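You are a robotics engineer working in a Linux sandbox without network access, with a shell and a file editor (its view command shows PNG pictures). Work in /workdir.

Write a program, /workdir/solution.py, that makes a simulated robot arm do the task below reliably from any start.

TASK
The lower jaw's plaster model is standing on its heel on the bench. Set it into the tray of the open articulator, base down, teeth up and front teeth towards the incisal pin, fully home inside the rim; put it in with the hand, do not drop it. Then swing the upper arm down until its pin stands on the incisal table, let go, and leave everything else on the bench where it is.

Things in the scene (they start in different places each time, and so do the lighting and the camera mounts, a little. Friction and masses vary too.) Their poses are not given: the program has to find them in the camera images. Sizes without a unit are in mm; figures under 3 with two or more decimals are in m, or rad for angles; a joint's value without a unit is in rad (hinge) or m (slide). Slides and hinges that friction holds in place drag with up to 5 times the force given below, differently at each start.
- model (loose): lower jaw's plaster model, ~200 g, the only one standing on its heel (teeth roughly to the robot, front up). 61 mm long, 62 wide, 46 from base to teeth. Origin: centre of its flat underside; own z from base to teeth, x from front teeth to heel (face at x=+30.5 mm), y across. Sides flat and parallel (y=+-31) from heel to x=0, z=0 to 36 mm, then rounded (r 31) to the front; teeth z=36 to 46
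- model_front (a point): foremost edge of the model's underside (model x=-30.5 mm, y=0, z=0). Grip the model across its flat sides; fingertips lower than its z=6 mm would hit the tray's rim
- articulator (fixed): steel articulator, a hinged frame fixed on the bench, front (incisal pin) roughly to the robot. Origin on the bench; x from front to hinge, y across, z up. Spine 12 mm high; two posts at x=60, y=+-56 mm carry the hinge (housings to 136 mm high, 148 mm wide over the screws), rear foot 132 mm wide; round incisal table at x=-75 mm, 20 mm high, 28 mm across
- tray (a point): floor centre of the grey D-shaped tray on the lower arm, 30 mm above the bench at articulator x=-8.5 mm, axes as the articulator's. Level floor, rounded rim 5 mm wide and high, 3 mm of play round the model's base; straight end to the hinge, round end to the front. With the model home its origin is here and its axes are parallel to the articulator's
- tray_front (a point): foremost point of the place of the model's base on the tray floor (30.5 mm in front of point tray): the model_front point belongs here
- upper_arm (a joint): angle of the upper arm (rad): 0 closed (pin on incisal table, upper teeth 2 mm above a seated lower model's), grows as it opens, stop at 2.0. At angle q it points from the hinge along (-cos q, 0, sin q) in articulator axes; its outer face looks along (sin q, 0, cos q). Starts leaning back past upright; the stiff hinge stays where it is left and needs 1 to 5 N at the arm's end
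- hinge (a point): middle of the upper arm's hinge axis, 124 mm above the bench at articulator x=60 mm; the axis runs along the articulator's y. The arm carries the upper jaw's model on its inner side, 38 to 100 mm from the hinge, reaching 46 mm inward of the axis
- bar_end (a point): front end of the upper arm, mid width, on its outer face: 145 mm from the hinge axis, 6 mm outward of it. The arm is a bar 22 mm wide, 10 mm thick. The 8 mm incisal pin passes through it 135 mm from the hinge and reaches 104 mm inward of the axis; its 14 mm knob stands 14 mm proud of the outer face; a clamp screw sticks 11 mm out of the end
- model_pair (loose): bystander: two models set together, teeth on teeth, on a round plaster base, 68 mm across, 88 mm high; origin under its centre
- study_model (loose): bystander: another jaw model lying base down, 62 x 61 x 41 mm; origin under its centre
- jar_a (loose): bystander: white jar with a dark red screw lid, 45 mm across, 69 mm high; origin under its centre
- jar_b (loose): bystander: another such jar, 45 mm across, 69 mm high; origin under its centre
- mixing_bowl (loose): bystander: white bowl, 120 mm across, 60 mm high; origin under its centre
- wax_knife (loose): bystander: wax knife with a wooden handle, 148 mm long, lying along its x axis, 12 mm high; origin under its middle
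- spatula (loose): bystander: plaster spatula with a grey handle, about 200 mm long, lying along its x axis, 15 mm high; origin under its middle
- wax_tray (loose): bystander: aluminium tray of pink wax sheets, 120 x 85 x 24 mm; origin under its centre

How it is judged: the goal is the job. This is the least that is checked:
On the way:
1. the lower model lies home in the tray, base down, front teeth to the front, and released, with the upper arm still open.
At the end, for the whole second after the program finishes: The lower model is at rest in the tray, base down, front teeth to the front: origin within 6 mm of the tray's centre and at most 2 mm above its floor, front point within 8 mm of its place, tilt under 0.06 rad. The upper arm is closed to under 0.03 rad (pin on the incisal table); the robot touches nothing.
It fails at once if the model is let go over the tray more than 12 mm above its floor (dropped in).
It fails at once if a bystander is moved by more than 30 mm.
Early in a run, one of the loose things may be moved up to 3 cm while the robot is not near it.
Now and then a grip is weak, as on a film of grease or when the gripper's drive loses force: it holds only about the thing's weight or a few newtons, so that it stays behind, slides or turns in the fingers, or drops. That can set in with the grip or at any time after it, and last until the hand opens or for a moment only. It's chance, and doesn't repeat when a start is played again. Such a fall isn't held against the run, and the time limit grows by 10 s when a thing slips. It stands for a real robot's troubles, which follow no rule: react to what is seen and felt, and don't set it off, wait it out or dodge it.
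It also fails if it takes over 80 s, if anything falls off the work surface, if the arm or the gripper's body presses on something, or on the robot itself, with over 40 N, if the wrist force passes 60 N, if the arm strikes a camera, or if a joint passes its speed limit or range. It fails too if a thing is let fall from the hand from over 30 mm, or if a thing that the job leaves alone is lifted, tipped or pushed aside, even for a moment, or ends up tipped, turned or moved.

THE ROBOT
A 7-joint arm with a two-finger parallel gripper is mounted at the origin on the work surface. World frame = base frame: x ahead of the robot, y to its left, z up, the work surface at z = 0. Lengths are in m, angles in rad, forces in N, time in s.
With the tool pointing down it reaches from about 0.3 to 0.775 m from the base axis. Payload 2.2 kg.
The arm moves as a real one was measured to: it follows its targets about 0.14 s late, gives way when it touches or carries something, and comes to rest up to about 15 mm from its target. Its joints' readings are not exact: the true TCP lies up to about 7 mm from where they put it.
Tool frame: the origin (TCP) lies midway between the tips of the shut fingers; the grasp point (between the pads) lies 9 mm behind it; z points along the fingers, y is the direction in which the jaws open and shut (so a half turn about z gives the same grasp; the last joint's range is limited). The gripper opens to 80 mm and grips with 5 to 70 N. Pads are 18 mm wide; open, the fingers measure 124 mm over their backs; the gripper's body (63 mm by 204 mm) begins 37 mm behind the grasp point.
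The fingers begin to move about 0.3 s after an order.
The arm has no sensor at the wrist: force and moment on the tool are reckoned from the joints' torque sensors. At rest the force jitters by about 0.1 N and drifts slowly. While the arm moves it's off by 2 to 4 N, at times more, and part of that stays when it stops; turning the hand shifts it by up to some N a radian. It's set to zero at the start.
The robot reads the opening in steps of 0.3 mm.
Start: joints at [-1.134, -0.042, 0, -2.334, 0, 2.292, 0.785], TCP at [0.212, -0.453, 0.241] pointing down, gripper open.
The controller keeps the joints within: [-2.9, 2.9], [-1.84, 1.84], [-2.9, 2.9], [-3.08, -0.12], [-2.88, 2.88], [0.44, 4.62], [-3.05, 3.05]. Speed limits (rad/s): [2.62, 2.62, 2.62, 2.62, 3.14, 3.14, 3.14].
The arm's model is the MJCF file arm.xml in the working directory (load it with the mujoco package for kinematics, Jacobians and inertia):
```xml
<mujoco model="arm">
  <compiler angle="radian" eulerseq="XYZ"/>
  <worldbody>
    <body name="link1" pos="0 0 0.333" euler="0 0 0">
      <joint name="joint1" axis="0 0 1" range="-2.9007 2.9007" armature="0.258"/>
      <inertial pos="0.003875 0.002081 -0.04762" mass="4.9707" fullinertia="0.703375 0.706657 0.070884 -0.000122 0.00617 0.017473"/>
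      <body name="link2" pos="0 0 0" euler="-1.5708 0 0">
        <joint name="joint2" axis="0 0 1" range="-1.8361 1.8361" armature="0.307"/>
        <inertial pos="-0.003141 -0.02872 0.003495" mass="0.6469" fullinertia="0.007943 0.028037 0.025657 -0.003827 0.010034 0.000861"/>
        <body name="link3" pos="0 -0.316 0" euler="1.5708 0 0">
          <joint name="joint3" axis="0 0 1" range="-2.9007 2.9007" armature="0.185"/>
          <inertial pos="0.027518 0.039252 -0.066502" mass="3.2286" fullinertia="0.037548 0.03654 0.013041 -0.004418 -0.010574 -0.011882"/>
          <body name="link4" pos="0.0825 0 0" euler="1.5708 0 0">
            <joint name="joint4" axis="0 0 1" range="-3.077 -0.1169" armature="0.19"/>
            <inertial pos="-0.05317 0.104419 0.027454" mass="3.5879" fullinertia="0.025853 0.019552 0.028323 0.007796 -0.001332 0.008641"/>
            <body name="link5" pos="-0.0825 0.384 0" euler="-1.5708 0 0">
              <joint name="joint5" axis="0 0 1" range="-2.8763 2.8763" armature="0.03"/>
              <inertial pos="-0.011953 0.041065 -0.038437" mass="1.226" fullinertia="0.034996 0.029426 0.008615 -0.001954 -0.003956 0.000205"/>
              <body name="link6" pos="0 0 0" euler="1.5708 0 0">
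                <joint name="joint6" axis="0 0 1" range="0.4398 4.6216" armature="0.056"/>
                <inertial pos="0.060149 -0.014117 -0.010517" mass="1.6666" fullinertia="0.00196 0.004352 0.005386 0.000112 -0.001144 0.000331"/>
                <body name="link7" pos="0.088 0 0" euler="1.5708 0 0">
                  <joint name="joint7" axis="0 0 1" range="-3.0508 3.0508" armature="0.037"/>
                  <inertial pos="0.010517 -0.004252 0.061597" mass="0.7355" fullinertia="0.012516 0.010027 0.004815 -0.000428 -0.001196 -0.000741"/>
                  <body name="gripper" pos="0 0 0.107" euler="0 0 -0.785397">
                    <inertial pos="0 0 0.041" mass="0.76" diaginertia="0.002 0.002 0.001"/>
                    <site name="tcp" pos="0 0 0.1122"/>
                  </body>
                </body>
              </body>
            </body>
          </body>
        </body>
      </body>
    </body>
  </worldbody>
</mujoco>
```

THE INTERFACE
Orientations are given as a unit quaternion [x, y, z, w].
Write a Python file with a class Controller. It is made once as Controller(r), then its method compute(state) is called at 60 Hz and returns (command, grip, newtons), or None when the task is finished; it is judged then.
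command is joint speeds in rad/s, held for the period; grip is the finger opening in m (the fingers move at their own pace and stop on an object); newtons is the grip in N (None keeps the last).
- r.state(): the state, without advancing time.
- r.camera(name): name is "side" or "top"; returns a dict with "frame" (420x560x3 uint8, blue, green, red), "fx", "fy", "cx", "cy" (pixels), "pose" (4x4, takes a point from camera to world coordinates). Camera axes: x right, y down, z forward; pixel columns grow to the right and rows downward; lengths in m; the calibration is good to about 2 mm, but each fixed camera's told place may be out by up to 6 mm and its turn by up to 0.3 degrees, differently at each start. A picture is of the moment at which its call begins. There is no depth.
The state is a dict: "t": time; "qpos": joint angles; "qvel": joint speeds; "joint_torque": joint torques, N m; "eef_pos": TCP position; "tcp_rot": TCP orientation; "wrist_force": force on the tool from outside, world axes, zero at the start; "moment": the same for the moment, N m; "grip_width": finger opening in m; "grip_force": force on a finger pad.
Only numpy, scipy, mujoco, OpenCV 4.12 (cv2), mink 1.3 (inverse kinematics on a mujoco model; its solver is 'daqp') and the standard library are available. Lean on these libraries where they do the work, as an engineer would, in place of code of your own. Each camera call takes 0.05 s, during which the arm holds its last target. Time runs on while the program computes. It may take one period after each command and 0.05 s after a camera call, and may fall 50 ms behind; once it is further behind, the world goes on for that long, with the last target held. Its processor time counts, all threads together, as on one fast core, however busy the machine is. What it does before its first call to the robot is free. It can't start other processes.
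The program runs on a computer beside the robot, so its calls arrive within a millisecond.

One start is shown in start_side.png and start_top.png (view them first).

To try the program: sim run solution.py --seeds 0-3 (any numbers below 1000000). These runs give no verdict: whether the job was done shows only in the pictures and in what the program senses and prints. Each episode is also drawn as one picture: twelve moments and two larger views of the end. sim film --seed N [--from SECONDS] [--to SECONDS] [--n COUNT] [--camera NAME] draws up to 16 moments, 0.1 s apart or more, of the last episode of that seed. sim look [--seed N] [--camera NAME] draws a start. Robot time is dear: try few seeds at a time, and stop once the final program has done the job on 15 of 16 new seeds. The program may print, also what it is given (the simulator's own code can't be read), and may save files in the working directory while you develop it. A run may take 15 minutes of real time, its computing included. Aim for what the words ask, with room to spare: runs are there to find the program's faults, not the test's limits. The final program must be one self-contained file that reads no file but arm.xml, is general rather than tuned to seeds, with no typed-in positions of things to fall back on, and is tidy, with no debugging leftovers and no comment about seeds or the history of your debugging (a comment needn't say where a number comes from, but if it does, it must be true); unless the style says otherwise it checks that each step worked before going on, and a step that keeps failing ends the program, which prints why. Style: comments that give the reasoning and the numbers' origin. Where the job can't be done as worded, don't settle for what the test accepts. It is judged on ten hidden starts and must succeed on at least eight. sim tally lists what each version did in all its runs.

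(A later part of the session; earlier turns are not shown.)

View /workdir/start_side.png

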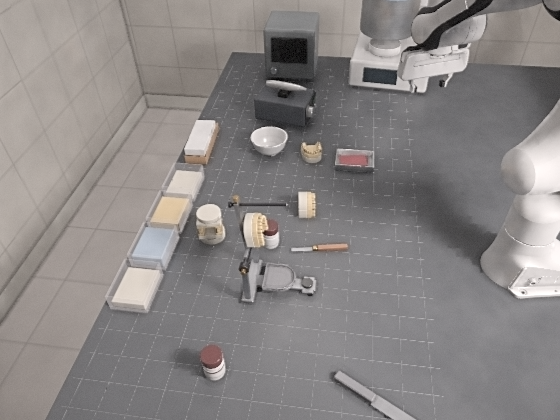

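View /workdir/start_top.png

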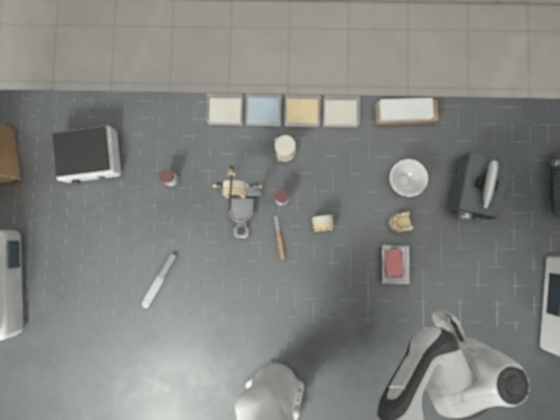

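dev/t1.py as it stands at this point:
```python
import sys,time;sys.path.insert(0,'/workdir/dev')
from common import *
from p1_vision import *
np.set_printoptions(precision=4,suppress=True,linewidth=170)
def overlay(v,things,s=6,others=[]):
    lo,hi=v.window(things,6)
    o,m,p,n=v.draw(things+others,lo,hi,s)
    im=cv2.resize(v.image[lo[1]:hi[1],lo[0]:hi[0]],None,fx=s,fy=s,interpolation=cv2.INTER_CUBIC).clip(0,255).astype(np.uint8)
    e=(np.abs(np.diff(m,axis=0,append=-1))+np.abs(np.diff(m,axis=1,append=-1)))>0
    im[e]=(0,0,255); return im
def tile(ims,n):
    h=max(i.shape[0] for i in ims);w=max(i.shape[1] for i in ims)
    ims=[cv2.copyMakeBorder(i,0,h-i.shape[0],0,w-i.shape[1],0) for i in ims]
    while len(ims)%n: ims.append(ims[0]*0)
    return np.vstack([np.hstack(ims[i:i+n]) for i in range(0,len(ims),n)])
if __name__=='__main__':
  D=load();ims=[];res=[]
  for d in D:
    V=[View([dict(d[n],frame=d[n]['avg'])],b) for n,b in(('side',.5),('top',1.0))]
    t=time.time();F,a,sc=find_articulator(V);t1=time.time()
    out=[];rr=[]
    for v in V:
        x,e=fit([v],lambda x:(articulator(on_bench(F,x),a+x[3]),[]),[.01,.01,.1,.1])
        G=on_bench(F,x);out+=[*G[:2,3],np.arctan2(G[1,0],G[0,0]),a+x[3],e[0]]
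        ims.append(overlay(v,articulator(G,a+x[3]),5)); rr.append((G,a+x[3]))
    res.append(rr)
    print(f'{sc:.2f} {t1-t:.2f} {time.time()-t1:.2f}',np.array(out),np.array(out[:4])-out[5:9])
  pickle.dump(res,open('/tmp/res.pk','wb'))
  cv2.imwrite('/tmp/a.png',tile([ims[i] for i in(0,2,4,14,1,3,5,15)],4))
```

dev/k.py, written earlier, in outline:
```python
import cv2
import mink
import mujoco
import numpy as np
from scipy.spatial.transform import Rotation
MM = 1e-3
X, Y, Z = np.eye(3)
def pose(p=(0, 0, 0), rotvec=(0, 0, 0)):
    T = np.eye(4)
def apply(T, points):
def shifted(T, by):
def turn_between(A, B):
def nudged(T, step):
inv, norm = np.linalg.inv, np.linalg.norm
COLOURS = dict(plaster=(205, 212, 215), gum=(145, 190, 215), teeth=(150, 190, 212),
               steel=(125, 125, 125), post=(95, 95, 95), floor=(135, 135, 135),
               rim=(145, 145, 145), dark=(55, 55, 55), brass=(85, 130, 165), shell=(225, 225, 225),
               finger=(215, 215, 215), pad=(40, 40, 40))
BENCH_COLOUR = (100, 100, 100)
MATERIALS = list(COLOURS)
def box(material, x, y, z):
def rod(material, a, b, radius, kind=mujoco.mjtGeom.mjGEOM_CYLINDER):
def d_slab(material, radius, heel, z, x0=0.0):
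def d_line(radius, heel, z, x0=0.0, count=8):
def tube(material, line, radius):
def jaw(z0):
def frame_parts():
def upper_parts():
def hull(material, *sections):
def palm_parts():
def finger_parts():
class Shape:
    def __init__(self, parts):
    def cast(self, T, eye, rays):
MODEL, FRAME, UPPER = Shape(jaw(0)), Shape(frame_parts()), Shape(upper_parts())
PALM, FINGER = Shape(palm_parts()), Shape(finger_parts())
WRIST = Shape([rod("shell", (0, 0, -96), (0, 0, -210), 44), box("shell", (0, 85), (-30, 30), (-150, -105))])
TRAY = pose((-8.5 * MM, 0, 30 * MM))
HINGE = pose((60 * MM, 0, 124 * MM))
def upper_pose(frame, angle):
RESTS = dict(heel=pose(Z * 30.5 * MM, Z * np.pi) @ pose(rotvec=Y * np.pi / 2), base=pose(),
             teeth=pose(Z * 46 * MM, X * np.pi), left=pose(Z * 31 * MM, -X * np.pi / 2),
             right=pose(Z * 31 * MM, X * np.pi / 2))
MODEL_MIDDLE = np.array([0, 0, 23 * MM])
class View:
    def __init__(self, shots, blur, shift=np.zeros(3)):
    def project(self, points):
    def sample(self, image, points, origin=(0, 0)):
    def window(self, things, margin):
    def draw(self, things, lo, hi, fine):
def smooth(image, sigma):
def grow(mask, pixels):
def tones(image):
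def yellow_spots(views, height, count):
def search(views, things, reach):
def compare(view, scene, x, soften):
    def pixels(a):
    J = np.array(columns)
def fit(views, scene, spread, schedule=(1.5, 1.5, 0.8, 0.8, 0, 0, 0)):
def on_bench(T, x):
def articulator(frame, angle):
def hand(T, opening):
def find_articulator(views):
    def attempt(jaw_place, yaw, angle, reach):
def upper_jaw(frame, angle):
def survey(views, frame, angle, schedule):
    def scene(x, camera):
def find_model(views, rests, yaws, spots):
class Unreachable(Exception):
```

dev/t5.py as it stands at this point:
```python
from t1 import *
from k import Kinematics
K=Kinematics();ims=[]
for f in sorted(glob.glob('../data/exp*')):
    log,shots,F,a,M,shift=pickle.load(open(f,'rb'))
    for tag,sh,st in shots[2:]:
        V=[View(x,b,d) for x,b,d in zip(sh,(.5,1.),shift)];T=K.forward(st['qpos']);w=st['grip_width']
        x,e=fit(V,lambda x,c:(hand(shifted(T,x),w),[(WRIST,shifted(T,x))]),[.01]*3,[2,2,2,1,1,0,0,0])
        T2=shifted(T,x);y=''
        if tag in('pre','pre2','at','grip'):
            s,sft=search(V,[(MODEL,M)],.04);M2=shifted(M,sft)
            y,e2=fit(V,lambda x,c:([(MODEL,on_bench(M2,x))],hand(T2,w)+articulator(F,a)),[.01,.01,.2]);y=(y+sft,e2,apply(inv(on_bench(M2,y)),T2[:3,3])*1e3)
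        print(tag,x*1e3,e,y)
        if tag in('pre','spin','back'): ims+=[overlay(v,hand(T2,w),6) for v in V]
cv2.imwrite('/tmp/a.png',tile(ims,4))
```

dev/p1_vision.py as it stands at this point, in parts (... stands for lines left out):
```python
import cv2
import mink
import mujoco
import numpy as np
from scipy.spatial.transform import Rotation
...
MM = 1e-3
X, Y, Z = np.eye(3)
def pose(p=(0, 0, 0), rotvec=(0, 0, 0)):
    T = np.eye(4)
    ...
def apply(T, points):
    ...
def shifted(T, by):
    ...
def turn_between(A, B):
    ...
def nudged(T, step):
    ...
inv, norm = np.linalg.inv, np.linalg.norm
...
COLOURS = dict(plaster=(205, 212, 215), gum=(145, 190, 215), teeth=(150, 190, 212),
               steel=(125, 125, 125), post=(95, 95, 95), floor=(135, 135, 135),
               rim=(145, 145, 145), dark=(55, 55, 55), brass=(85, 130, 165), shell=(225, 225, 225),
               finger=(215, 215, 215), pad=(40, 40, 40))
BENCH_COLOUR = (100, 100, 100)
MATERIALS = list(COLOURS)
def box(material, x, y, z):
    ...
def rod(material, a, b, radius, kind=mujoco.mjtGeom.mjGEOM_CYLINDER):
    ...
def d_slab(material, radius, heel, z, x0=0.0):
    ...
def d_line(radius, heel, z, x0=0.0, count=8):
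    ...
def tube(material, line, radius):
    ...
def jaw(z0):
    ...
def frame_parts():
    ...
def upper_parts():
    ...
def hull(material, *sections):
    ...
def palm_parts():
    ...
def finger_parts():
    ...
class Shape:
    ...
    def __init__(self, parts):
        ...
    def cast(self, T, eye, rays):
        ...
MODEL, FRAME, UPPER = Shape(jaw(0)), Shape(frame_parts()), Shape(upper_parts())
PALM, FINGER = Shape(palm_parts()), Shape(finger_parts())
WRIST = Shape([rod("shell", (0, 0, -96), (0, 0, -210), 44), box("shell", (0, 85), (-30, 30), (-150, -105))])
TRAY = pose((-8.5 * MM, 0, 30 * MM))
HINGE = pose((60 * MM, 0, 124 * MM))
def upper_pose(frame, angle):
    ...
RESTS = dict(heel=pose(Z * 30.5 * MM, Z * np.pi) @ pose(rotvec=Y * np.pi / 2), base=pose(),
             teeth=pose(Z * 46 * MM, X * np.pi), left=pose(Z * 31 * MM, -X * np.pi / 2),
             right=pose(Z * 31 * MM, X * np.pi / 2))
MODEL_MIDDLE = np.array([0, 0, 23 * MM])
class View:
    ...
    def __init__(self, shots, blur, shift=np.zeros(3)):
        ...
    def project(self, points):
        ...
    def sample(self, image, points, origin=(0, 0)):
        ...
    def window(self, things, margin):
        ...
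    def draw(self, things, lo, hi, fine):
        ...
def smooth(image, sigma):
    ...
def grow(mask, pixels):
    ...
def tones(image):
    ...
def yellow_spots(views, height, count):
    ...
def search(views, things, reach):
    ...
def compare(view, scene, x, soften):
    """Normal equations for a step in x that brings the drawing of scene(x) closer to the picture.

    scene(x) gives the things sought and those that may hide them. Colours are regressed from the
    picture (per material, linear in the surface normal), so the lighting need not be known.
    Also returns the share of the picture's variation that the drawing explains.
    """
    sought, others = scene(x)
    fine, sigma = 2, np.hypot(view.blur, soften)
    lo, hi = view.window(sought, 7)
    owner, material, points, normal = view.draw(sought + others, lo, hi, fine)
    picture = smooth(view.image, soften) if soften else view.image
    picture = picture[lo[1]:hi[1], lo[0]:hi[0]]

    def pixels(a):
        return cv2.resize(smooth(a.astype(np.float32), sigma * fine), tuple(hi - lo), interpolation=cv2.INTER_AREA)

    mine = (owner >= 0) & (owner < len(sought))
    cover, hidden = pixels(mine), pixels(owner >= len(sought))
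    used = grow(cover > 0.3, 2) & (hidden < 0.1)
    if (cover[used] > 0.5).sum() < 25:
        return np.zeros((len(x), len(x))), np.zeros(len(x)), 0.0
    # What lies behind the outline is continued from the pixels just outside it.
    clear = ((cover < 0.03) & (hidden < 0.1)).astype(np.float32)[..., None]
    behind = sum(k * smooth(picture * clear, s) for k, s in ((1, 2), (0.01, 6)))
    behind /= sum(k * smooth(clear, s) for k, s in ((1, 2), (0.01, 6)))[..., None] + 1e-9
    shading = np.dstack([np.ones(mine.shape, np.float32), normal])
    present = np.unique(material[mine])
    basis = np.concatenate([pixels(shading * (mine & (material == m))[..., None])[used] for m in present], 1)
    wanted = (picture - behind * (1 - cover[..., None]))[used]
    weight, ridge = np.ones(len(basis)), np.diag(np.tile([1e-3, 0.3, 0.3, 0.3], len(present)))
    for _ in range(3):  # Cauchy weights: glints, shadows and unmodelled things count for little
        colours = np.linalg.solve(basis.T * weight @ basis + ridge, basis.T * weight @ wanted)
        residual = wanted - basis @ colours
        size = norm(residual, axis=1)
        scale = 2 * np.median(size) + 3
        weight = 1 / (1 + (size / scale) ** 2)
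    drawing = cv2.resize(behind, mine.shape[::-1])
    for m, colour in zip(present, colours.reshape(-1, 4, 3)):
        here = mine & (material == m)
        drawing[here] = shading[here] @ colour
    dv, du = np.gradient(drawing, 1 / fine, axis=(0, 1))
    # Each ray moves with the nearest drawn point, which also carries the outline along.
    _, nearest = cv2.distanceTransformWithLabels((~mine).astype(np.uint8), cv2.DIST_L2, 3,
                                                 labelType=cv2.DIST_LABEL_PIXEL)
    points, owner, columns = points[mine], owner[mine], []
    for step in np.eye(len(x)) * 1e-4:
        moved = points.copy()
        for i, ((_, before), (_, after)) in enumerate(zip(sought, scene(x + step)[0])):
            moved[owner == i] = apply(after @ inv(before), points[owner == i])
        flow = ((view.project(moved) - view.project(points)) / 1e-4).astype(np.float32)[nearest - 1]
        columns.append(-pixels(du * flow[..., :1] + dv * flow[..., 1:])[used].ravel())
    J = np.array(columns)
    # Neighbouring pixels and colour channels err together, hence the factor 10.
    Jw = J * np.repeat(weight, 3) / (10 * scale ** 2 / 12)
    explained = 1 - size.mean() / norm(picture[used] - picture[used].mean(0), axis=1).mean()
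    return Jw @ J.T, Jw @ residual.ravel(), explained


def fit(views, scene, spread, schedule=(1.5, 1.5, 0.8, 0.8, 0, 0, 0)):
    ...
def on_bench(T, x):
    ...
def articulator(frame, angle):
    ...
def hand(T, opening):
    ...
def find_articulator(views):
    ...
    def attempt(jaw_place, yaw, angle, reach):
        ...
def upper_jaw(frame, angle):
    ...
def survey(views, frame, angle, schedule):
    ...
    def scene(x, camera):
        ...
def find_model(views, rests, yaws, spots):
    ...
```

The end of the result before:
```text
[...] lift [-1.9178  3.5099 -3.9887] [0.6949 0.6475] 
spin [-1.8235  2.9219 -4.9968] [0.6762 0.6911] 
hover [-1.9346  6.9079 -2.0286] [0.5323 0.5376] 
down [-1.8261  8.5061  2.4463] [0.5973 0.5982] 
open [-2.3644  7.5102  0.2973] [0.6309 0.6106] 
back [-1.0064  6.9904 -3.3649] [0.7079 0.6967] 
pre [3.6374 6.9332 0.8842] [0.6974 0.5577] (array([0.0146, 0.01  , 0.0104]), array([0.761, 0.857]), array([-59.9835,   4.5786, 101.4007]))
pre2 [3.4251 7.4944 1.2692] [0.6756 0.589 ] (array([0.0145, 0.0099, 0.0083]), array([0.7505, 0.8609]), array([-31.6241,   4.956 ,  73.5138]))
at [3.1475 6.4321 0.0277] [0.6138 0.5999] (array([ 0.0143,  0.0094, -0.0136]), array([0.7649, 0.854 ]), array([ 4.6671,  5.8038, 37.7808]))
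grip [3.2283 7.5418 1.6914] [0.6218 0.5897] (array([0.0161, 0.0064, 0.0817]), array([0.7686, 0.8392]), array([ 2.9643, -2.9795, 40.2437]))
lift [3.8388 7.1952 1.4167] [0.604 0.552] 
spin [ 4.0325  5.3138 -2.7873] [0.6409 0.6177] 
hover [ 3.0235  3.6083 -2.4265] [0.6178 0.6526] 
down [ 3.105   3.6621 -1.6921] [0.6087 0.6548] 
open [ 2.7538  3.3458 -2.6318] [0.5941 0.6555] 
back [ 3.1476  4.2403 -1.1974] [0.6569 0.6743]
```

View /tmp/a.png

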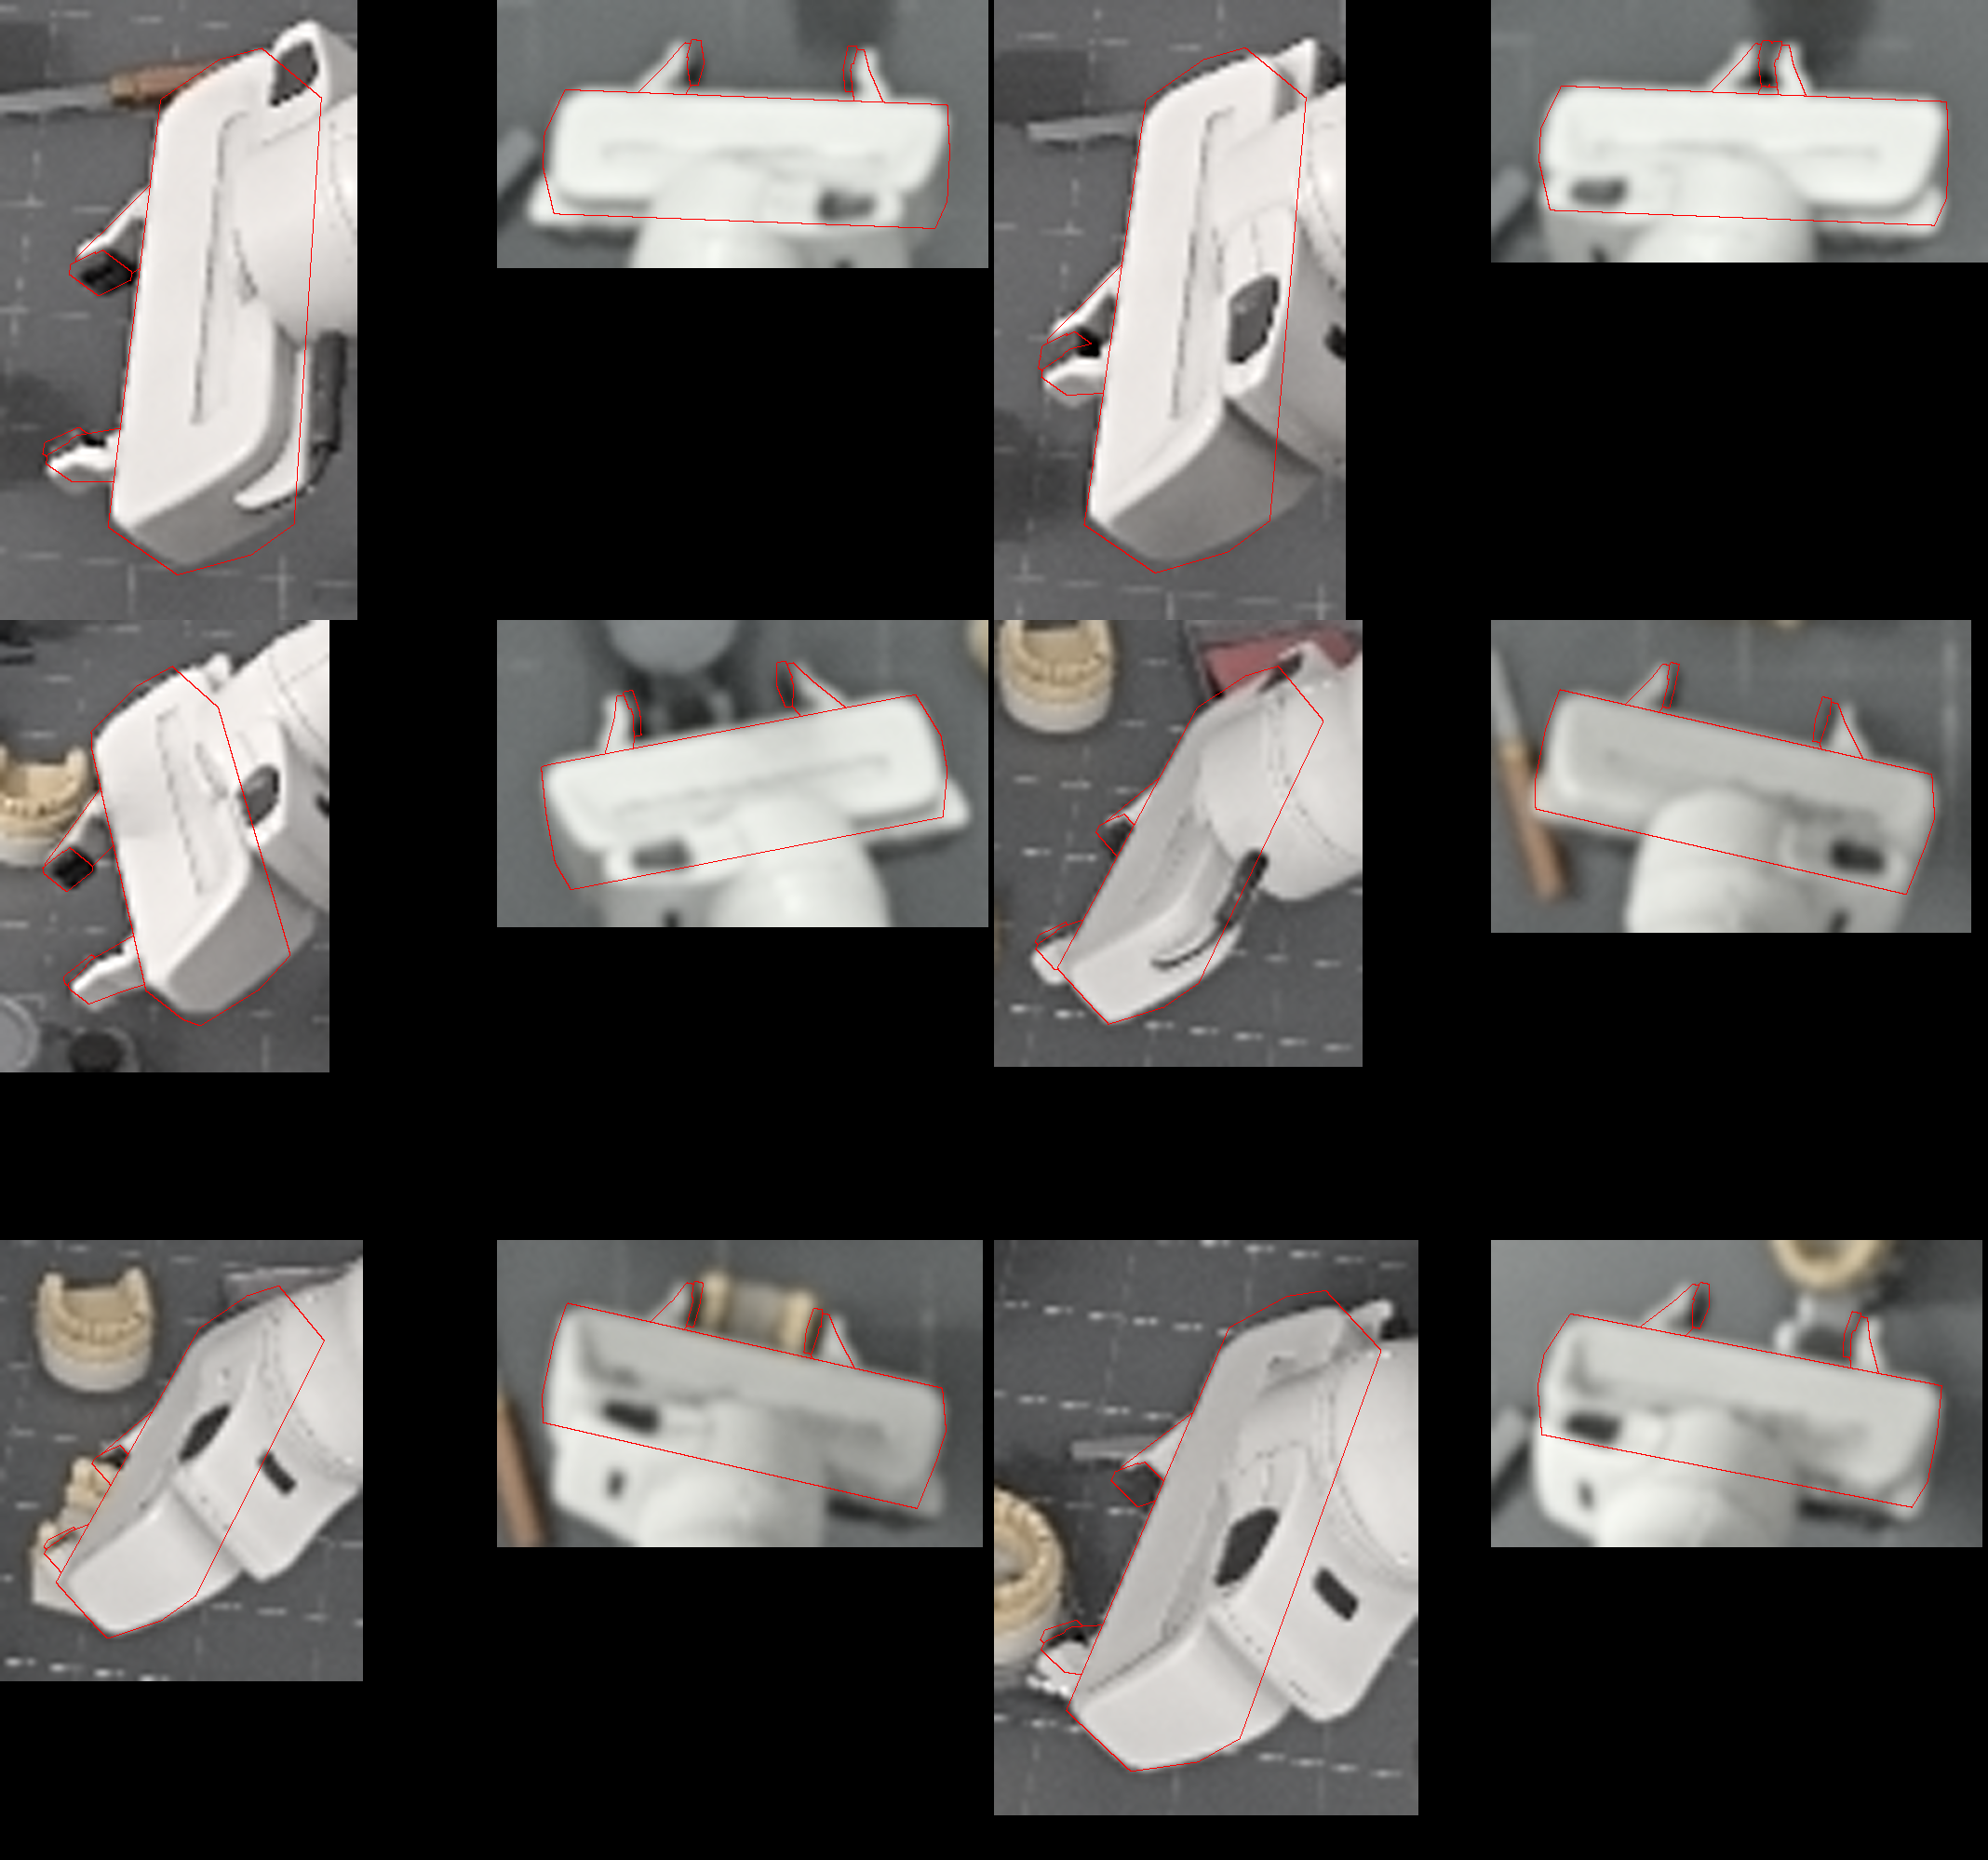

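```bash
cd /workdir/dev; cat > shape.py <<'E'
from t1 import *
import p1_vision as P
from k import Kinematics
K=Kinematics()
which=sys.argv[1]
fr=[]
if which=='hand':
    for f in sorted(glob.glob('../data/exp*')):
        log,shots,F,a,M,shift=pickle.load(open(f,'rb'))
        for tag,sh,st in shots[2:]:
            if tag in('pre','spin','back','lift'): fr.append([[View(x,b,d) for x,b,d in zip(sh,(.5,1.),shift)],K.forward(st['qpos']),st['grip_width']])
    p=dict(x1=13,y1=92,z1=37,x2=18,y2=98,z2=42,x3=19,y3=98,yo=0,pw=8.5,pt=5,tw=7,to=10,tz=8,mw=9,mo=14,mz=9,rw=10.5,ri=12,ro=26)
    def build(p):
        g=type('o',(),p);r=lambda a,o=0:(o-a,o+a)
        palm=Shape([hull('shell',(r(g.x1),r(g.y1,g.yo),-g.z1),(r(g.x2),r(g.y2,g.yo),-g.z2),(r(g.x3),r(g.y3,g.yo),-75))])
        fin=Shape([box('pad',r(g.pw),(0,g.pt),(-9,9)),hull('finger',(r(g.tw),(g.pt-1,g.to),g.tz),(r(g.mw),(g.pt-1,g.mo),-g.mz)),hull('finger',(r(g.mw),(g.pt-1,g.mo),-g.mz),(r(g.rw),(g.ri,g.ro),-40))])
        P.PALM,P.FINGER=palm,fin
    W=Shape([rod("shell", (0, 0, -96), (0, 0, -210), 44), box("shell", (-26, 26), (-112, 112), (-150, -72))])
    sc=lambda T,w:(hand(T,w),[(W,T)]);upd=shifted;spread=[.01]*3
else:
    for d in load():
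        V=[View([dict(d[n],frame=d[n]['avg'])],b) for n,b in(('side',.5),('top',1.0))]
        T=find_model(V,['heel'],np.arange(-.75,.8,.25),yellow_spots(V,.04,4))[0][1]
        for v in V: fr.append([[v],T,0])
    p=dict(r1=30.8,f1=0,z1=23,r2=30.8,f2=0,z2=30,gr=26,gz=31.2,gt=4.8,tr=24.5,th=24,tz=41.5,tt=4.5,tf=0)
    def build(p):
        g=type('o',(),p)
        P.MODEL=Shape(d_slab("plaster",g.r1,30.5-g.f1,(0,g.z1),g.f1)+d_slab("gum",g.r2,30.5-g.f2,(g.z1,g.z2),g.f2)+tube("gum",d_line(g.gr,25.5-g.f2,g.gz,g.f2),g.gt)+tube("teeth",d_line(g.tr,g.th-g.tf,g.tz,g.tf),g.tt)+tube("teeth",d_line(g.tr,g.th-g.tf,37.5,g.tf),g.tt))
    sc=lambda T,w:([(P.MODEL,T)],[]);upd=on_bench;spread=[.01,.01,.2]
def refit(s):
    for f in fr:
        x,e=fit(f[0],lambda x,c:sc(upd(f[1],x),f[2]),spread,s);f[1]=upd(f[1],x)
def score(p):
    build(p);return np.mean([compare(v,lambda x:sc(T,w),np.zeros(0),0)[2] for V,T,w in fr for v in V])
build(p);refit([2,2,2,1,1,0,0,0])
for st in(2,1,1,1,.5,.5):
    best=score(p)
    for k in p:
        for sg in(1,-1):
            ok=False
            while True:
                q=dict(p);q[k]+=sg*st
                try:s=score(q)
                except Exception as e: s=0
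                if s>best+2e-4: best,p,ok=s,q,True
                else:break
            if ok:break
    build(p);refit([0,0,0]);print(round(best,4),p,flush=True)
cv2.imwrite(f'/tmp/{which}.png',tile([overlay(v,sc(T,w)[0],6 if which=='hand' else 9) for V,T,w in fr for v in V][:12 if which=='hand' else 16],4))
E
sed -i 's/    J = np.array(columns)/    J = np.reshape(columns, (len(x), residual.size))/' p1_vision.py
export OMP_NUM_THREADS=1; (python shape.py hand > /tmp/h.txt 2>&1 &  python shape.py model > /tmp/m.txt 2>&1; wait); cat /tmp/h.txt /tmp/m.txt
cat > dyn.py <<'E'
import pickle,glob,numpy as np,cv2
np.set_printoptions(precision=3,suppress=True,linewidth=170)
for f in sorted(glob.glob('../data/exp*')):
    log=pickle.load(open(f,'rb'))[0];log=[l for l in log if l[3] not in('down','unload','open')]
    q=np.array([l[0]['qpos'] for l in log]);v=np.array([l[0]['qvel'] for l in log]);T=np.array([l[1] for l in log])
    for j in range(7):
        best=[]
        for d in range(0,10):
            e=(np.roll(T[:,j],d)-q[:,j]);m=np.abs(v[:,j])>.02;m[:10]=False
            A=np.c_[v[:,j],np.sign(v[:,j]),np.ones(len(v)),np.gradient(v[:,j])*60][m];c=np.linalg.lstsq(A,e[m],rcond=None)[0];best.append((np.std(A@c-e[m]),d,c))
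        print(j,best[0],min(best,key=lambda b:b[0]))
im=np.full((1400,1900,3),255,np.uint8);log=pickle.load(open(f,'rb'))[0]
q=np.array([l[0]['qpos'] for l in log]);v=np.array([l[0]['qvel'] for l in log]);T=np.array([l[1] for l in log]);R=np.array([l[2] for l in log]);F=np.array([l[0]['wrist_force'] for l in log])
def pl(y,row,s,c): cv2.polylines(im,[np.c_[np.arange(len(y))*1900/len(y),row*175+87-np.clip(y*s,-87,87)].astype(np.int32)],False,c)
for j in range(7): pl(0*q[:,j],j,1,(200,200,200));pl(T[:,j]-q[:,j],j,1200,(0,0,255));pl(v[:,j],j,200,(255,0,0));pl(R[:,j]-q[:,j],j,1200,(0,150,0))
for j in range(3): pl(F[:,j],7,5,tuple(int(x) for x in np.eye(3)[2-j]*200))
cv2.imwrite('/tmp/a.png',im)
E
python dyn.py
```

View /tmp/a.png

View /tmp/hand.png

```text
0.8035 {'x1': 15, 'y1': 94, 'z1': 37, 'x2': 18, 'y2': 98, 'z2': 42, 'x3': 17, 'y3': 102, 'yo': 0, 'pw': 10.5, 'pt': 7, 'tw': 7, 'to': 16, 'tz': 6, 'mw': 9, 'mo': 18, 'mz': 9, 'rw': 10.5, 'ri': 18, 'ro': 30}
0.8227 {'x1': 15, 'y1': 94, 'z1': 37, 'x2': 18, 'y2': 97, 'z2': 42, 'x3': 16, 'y3': 103, 'yo': 0, 'pw': 8.5, 'pt': 7, 'tw': 7, 'to': 16, 'tz': 7, 'mw': 8, 'mo': 17, 'mz': 8, 'rw': 10.5, 'ri': 18, 'ro': 30}
0.8248 {'x1': 15, 'y1': 94, 'z1': 37, 'x2': 18, 'y2': 97, 'z2': 42, 'x3': 16, 'y3': 104, 'yo': 0, 'pw': 8.5, 'pt': 7, 'tw': 7, 'to': 16, 'tz': 8, 'mw': 8, 'mo': 17, 'mz': 8, 'rw': 11.5, 'ri': 18, 'ro': 30}
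0.8252 {'x1': 15, 'y1': 94, 'z1': 37, 'x2': 18, 'y2': 97, 'z2': 42, 'x3': 16, 'y3': 104, 'yo': 0, 'pw': 8.5, 'pt': 7, 'tw': 7, 'to': 16, 'tz': 8, 'mw': 8, 'mo': 17, 'mz': 8, 'rw': 11.5, 'ri': 18, 'ro': 30}
0.8274 {'x1': 15, 'y1': 94, 'z1': 37, 'x2': 18, 'y2': 96.5, 'z2': 42, 'x3': 16, 'y3': 104, 'yo': 0, 'pw': 8.0, 'pt': 7, 'tw': 7, 'to': 16, 'tz': 8, 'mw': 8, 'mo': 16.5, 'mz': 8, 'rw': 11.5, 'ri': 18, 'ro': 31.0}
0.8278 {'x1': 15, 'y1': 94, 'z1': 36.5, 'x2': 18.5, 'y2': 96.5, 'z2': 42, 'x3': 16, 'y3': 104, 'yo': 0, 'pw': 8.0, 'pt': 7, 'tw': 7, 'to': 16, 'tz': 8, 'mw': 8, 'mo': 16.5, 'mz': 8, 'rw': 11.5, 'ri': 18, 'ro': 31.0}
0.8232 {'r1': 30.8, 'f1': 0, 'z1': 23, 'r2': 30.8, 'f2': 0, 'z2': 32, 'gr': 26, 'gz': 31.2, 'gt': 4.8, 'tr': 24.5, 'th': 26, 'tz': 43.5, 'tt': 4.5, 'tf': 4}
0.8289 {'r1': 30.8, 'f1': 0, 'z1': 22, 'r2': 30.8, 'f2': 0, 'z2': 32, 'gr': 26, 'gz': 32.2, 'gt': 4.8, 'tr': 24.5, 'th': 26, 'tz': 43.5, 'tt': 4.5, 'tf': 4}
0.8293 {'r1': 30.8, 'f1': 0, 'z1': 22, 'r2': 30.8, 'f2': 0, 'z2': 32, 'gr': 26, 'gz': 32.2, 'gt': 4.8, 'tr': 24.5, 'th': 26, 'tz': 43.5, 'tt': 4.5, 'tf': 4}
0.8293 {'r1': 30.8, 'f1': 0, 'z1': 22, 'r2': 30.8, 'f2': 0, 'z2': 32, 'gr': 26, 'gz': 32.2, 'gt': 4.8, 'tr': 24.5, 'th': 26, 'tz': 43.5, 'tt': 4.5, 'tf': 4}
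0.83 {'r1': 30.8, 'f1': 0.5, 'z1': 22, 'r2': 30.8, 'f2': 0, 'z2': 32, 'gr': 26.5, 'gz': 32.2, 'gt': 4.8, 'tr': 24.5, 'th': 26, 'tz': 43.5, 'tt': 4.5, 'tf': 4}
0.8301 {'r1': 30.8, 'f1': 0.5, 'z1': 22, 'r2': 30.8, 'f2': 0.5, 'z2': 32, 'gr': 26.5, 'gz': 32.2, 'gt': 4.8, 'tr': 24.5, 'th': 26, 'tz': 43.5, 'tt': 4.5, 'tf': 4}
0 (np.float64(0.007193325338349764), 0, array([0.12 , 0.015, 0.004, 0.012])) (np.float64(0.007193325338349764), 0, array([0.12 , 0.015, 0.004, 0.012]))
1 (np.float64(0.009871299177496937), 0, array([ 0.186,  0.022, -0.012,  0.02 ])) (np.float64(0.00980458088927917), 2, array([ 0.16 ,  0.022, -0.012,  0.015]))
2 (np.float64(0.00708047448199313), 0, array([ 0.065,  0.01 , -0.003,  0.003])) (np.float64(0.00708047448199313), 0, array([ 0.065,  0.01 , -0.003,  0.003]))
3 (np.float64(0.01007019604894119), 0, array([ 0.178,  0.019, -0.001,  0.014])) (np.float64(0.01007019604894119), 0, array([ 0.178,  0.019, -0.001,  0.014]))
4 (np.float64(0.004235310078472911), 0, array([ 0.121,  0.026, -0.002,  0.005])) (np.float64(0.004123453932873207), 3, array([ 0.072,  0.026, -0.002,  0.001]))
5 (np.float64(0.009622267453722641), 0, array([ 0.149,  0.01 , -0.001,  0.007])) (np.float64(0.00961436660221357), 1, array([ 0.132,  0.01 , -0.001,  0.005]))
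6 (np.float64(0.005794317681997331), 0, array([0.139, 0.021, 0.   , 0.004])) (np.float64(0.005676704966403611), 4, array([ 0.073,  0.021,  0.   , -0.003]))
0 (np.float64(0.003543143274263445), 0, array([0.125, 0.011, 0.001, 0.011])) (np.float64(0.003543143274263445), 0, array([0.125, 0.011, 0.001, 0.011]))
1 (np.float64(0.009891729417133253), 0, array([ 0.185,  0.024, -0.016,  0.02 ])) (np.float64(0.00949828318225756), 5, array([ 0.119,  0.023, -0.016,  0.008]))
2 (np.float64(0.0016228936314766457), 0, array([ 0.091,  0.006, -0.001,  0.005])) (np.float64(0.0014833692099046575), 4, array([ 0.027,  0.006, -0.001,  0.001]))
3 (np.float64(0.011096647610393555), 0, array([ 0.154,  0.022, -0.002,  0.017])) (np.float64(0.011096647610393555), 0, array([ 0.154,  0.022, -0.002,  0.017]))
4 (np.float64(0.00539018556901508), 0, array([0.124, 0.027, 0.001, 0.004])) (np.float64(0.005346057576402065), 2, array([0.092, 0.027, 0.001, 0.001]))
5 (np.float64(0.008098359168413661), 0, array([0.144, 0.01 , 0.003, 0.006])) (np.float64(0.008005921652098721), 3, array([0.094, 0.01 , 0.002, 0.002]))
6 (np.float64(0.007587743259513692), 0, array([ 0.131,  0.009, -0.009,  0.004])) (np.float64(0.0071906175373307344), 9, array([-0.02 ,  0.009, -0.009, -0.006]))
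```

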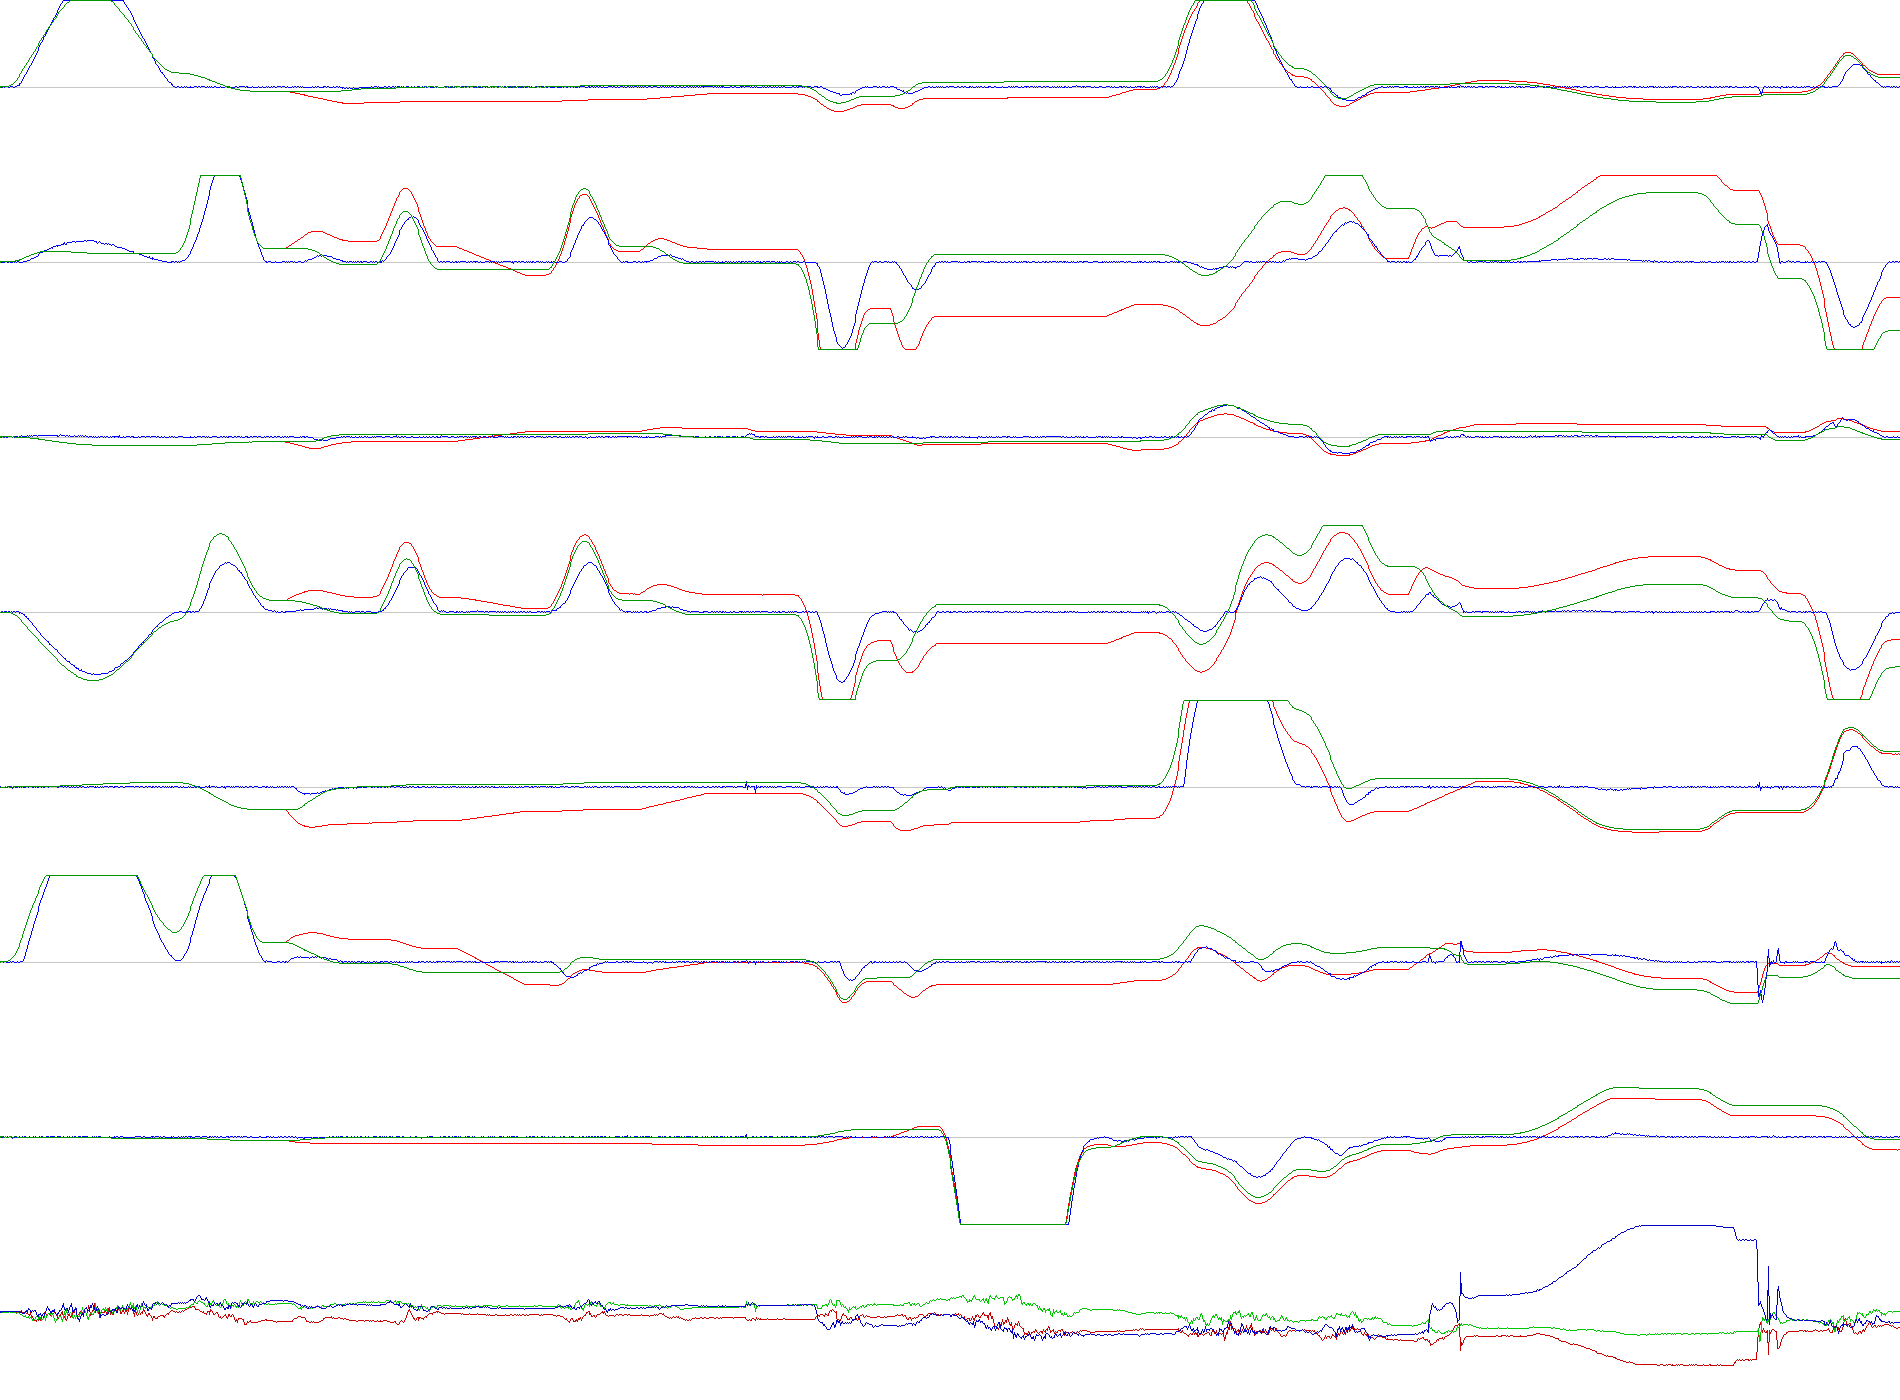

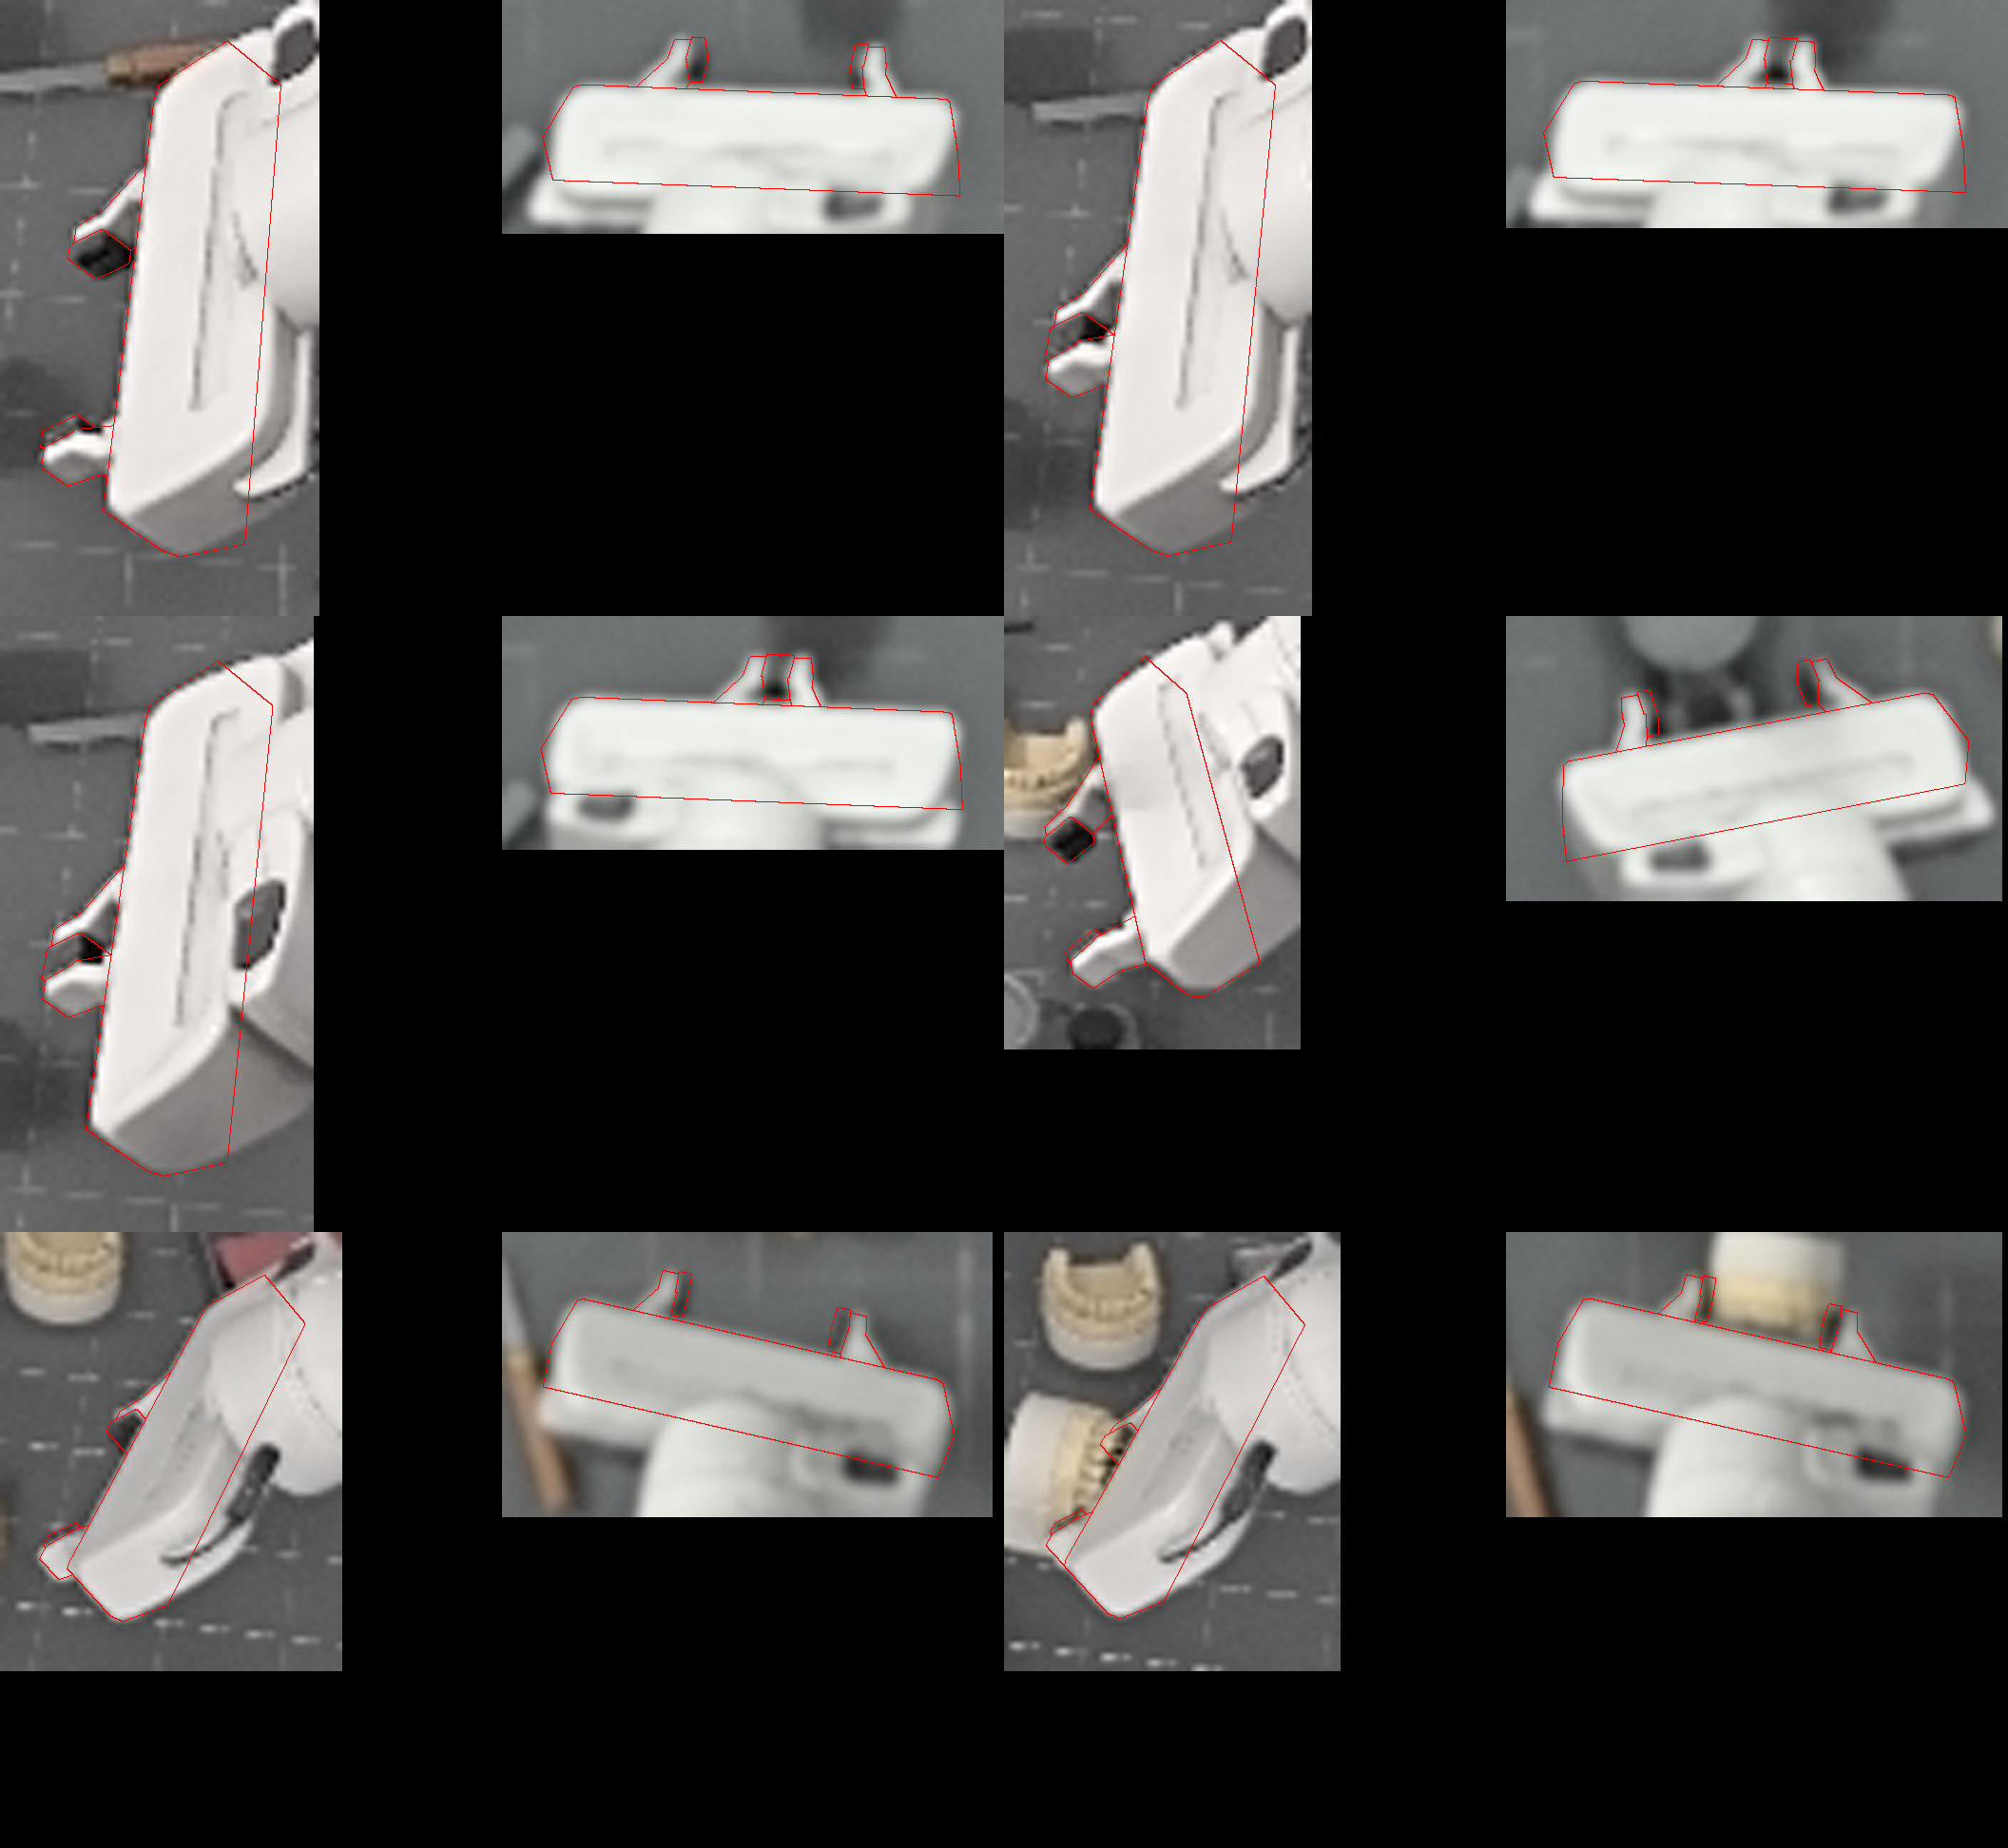

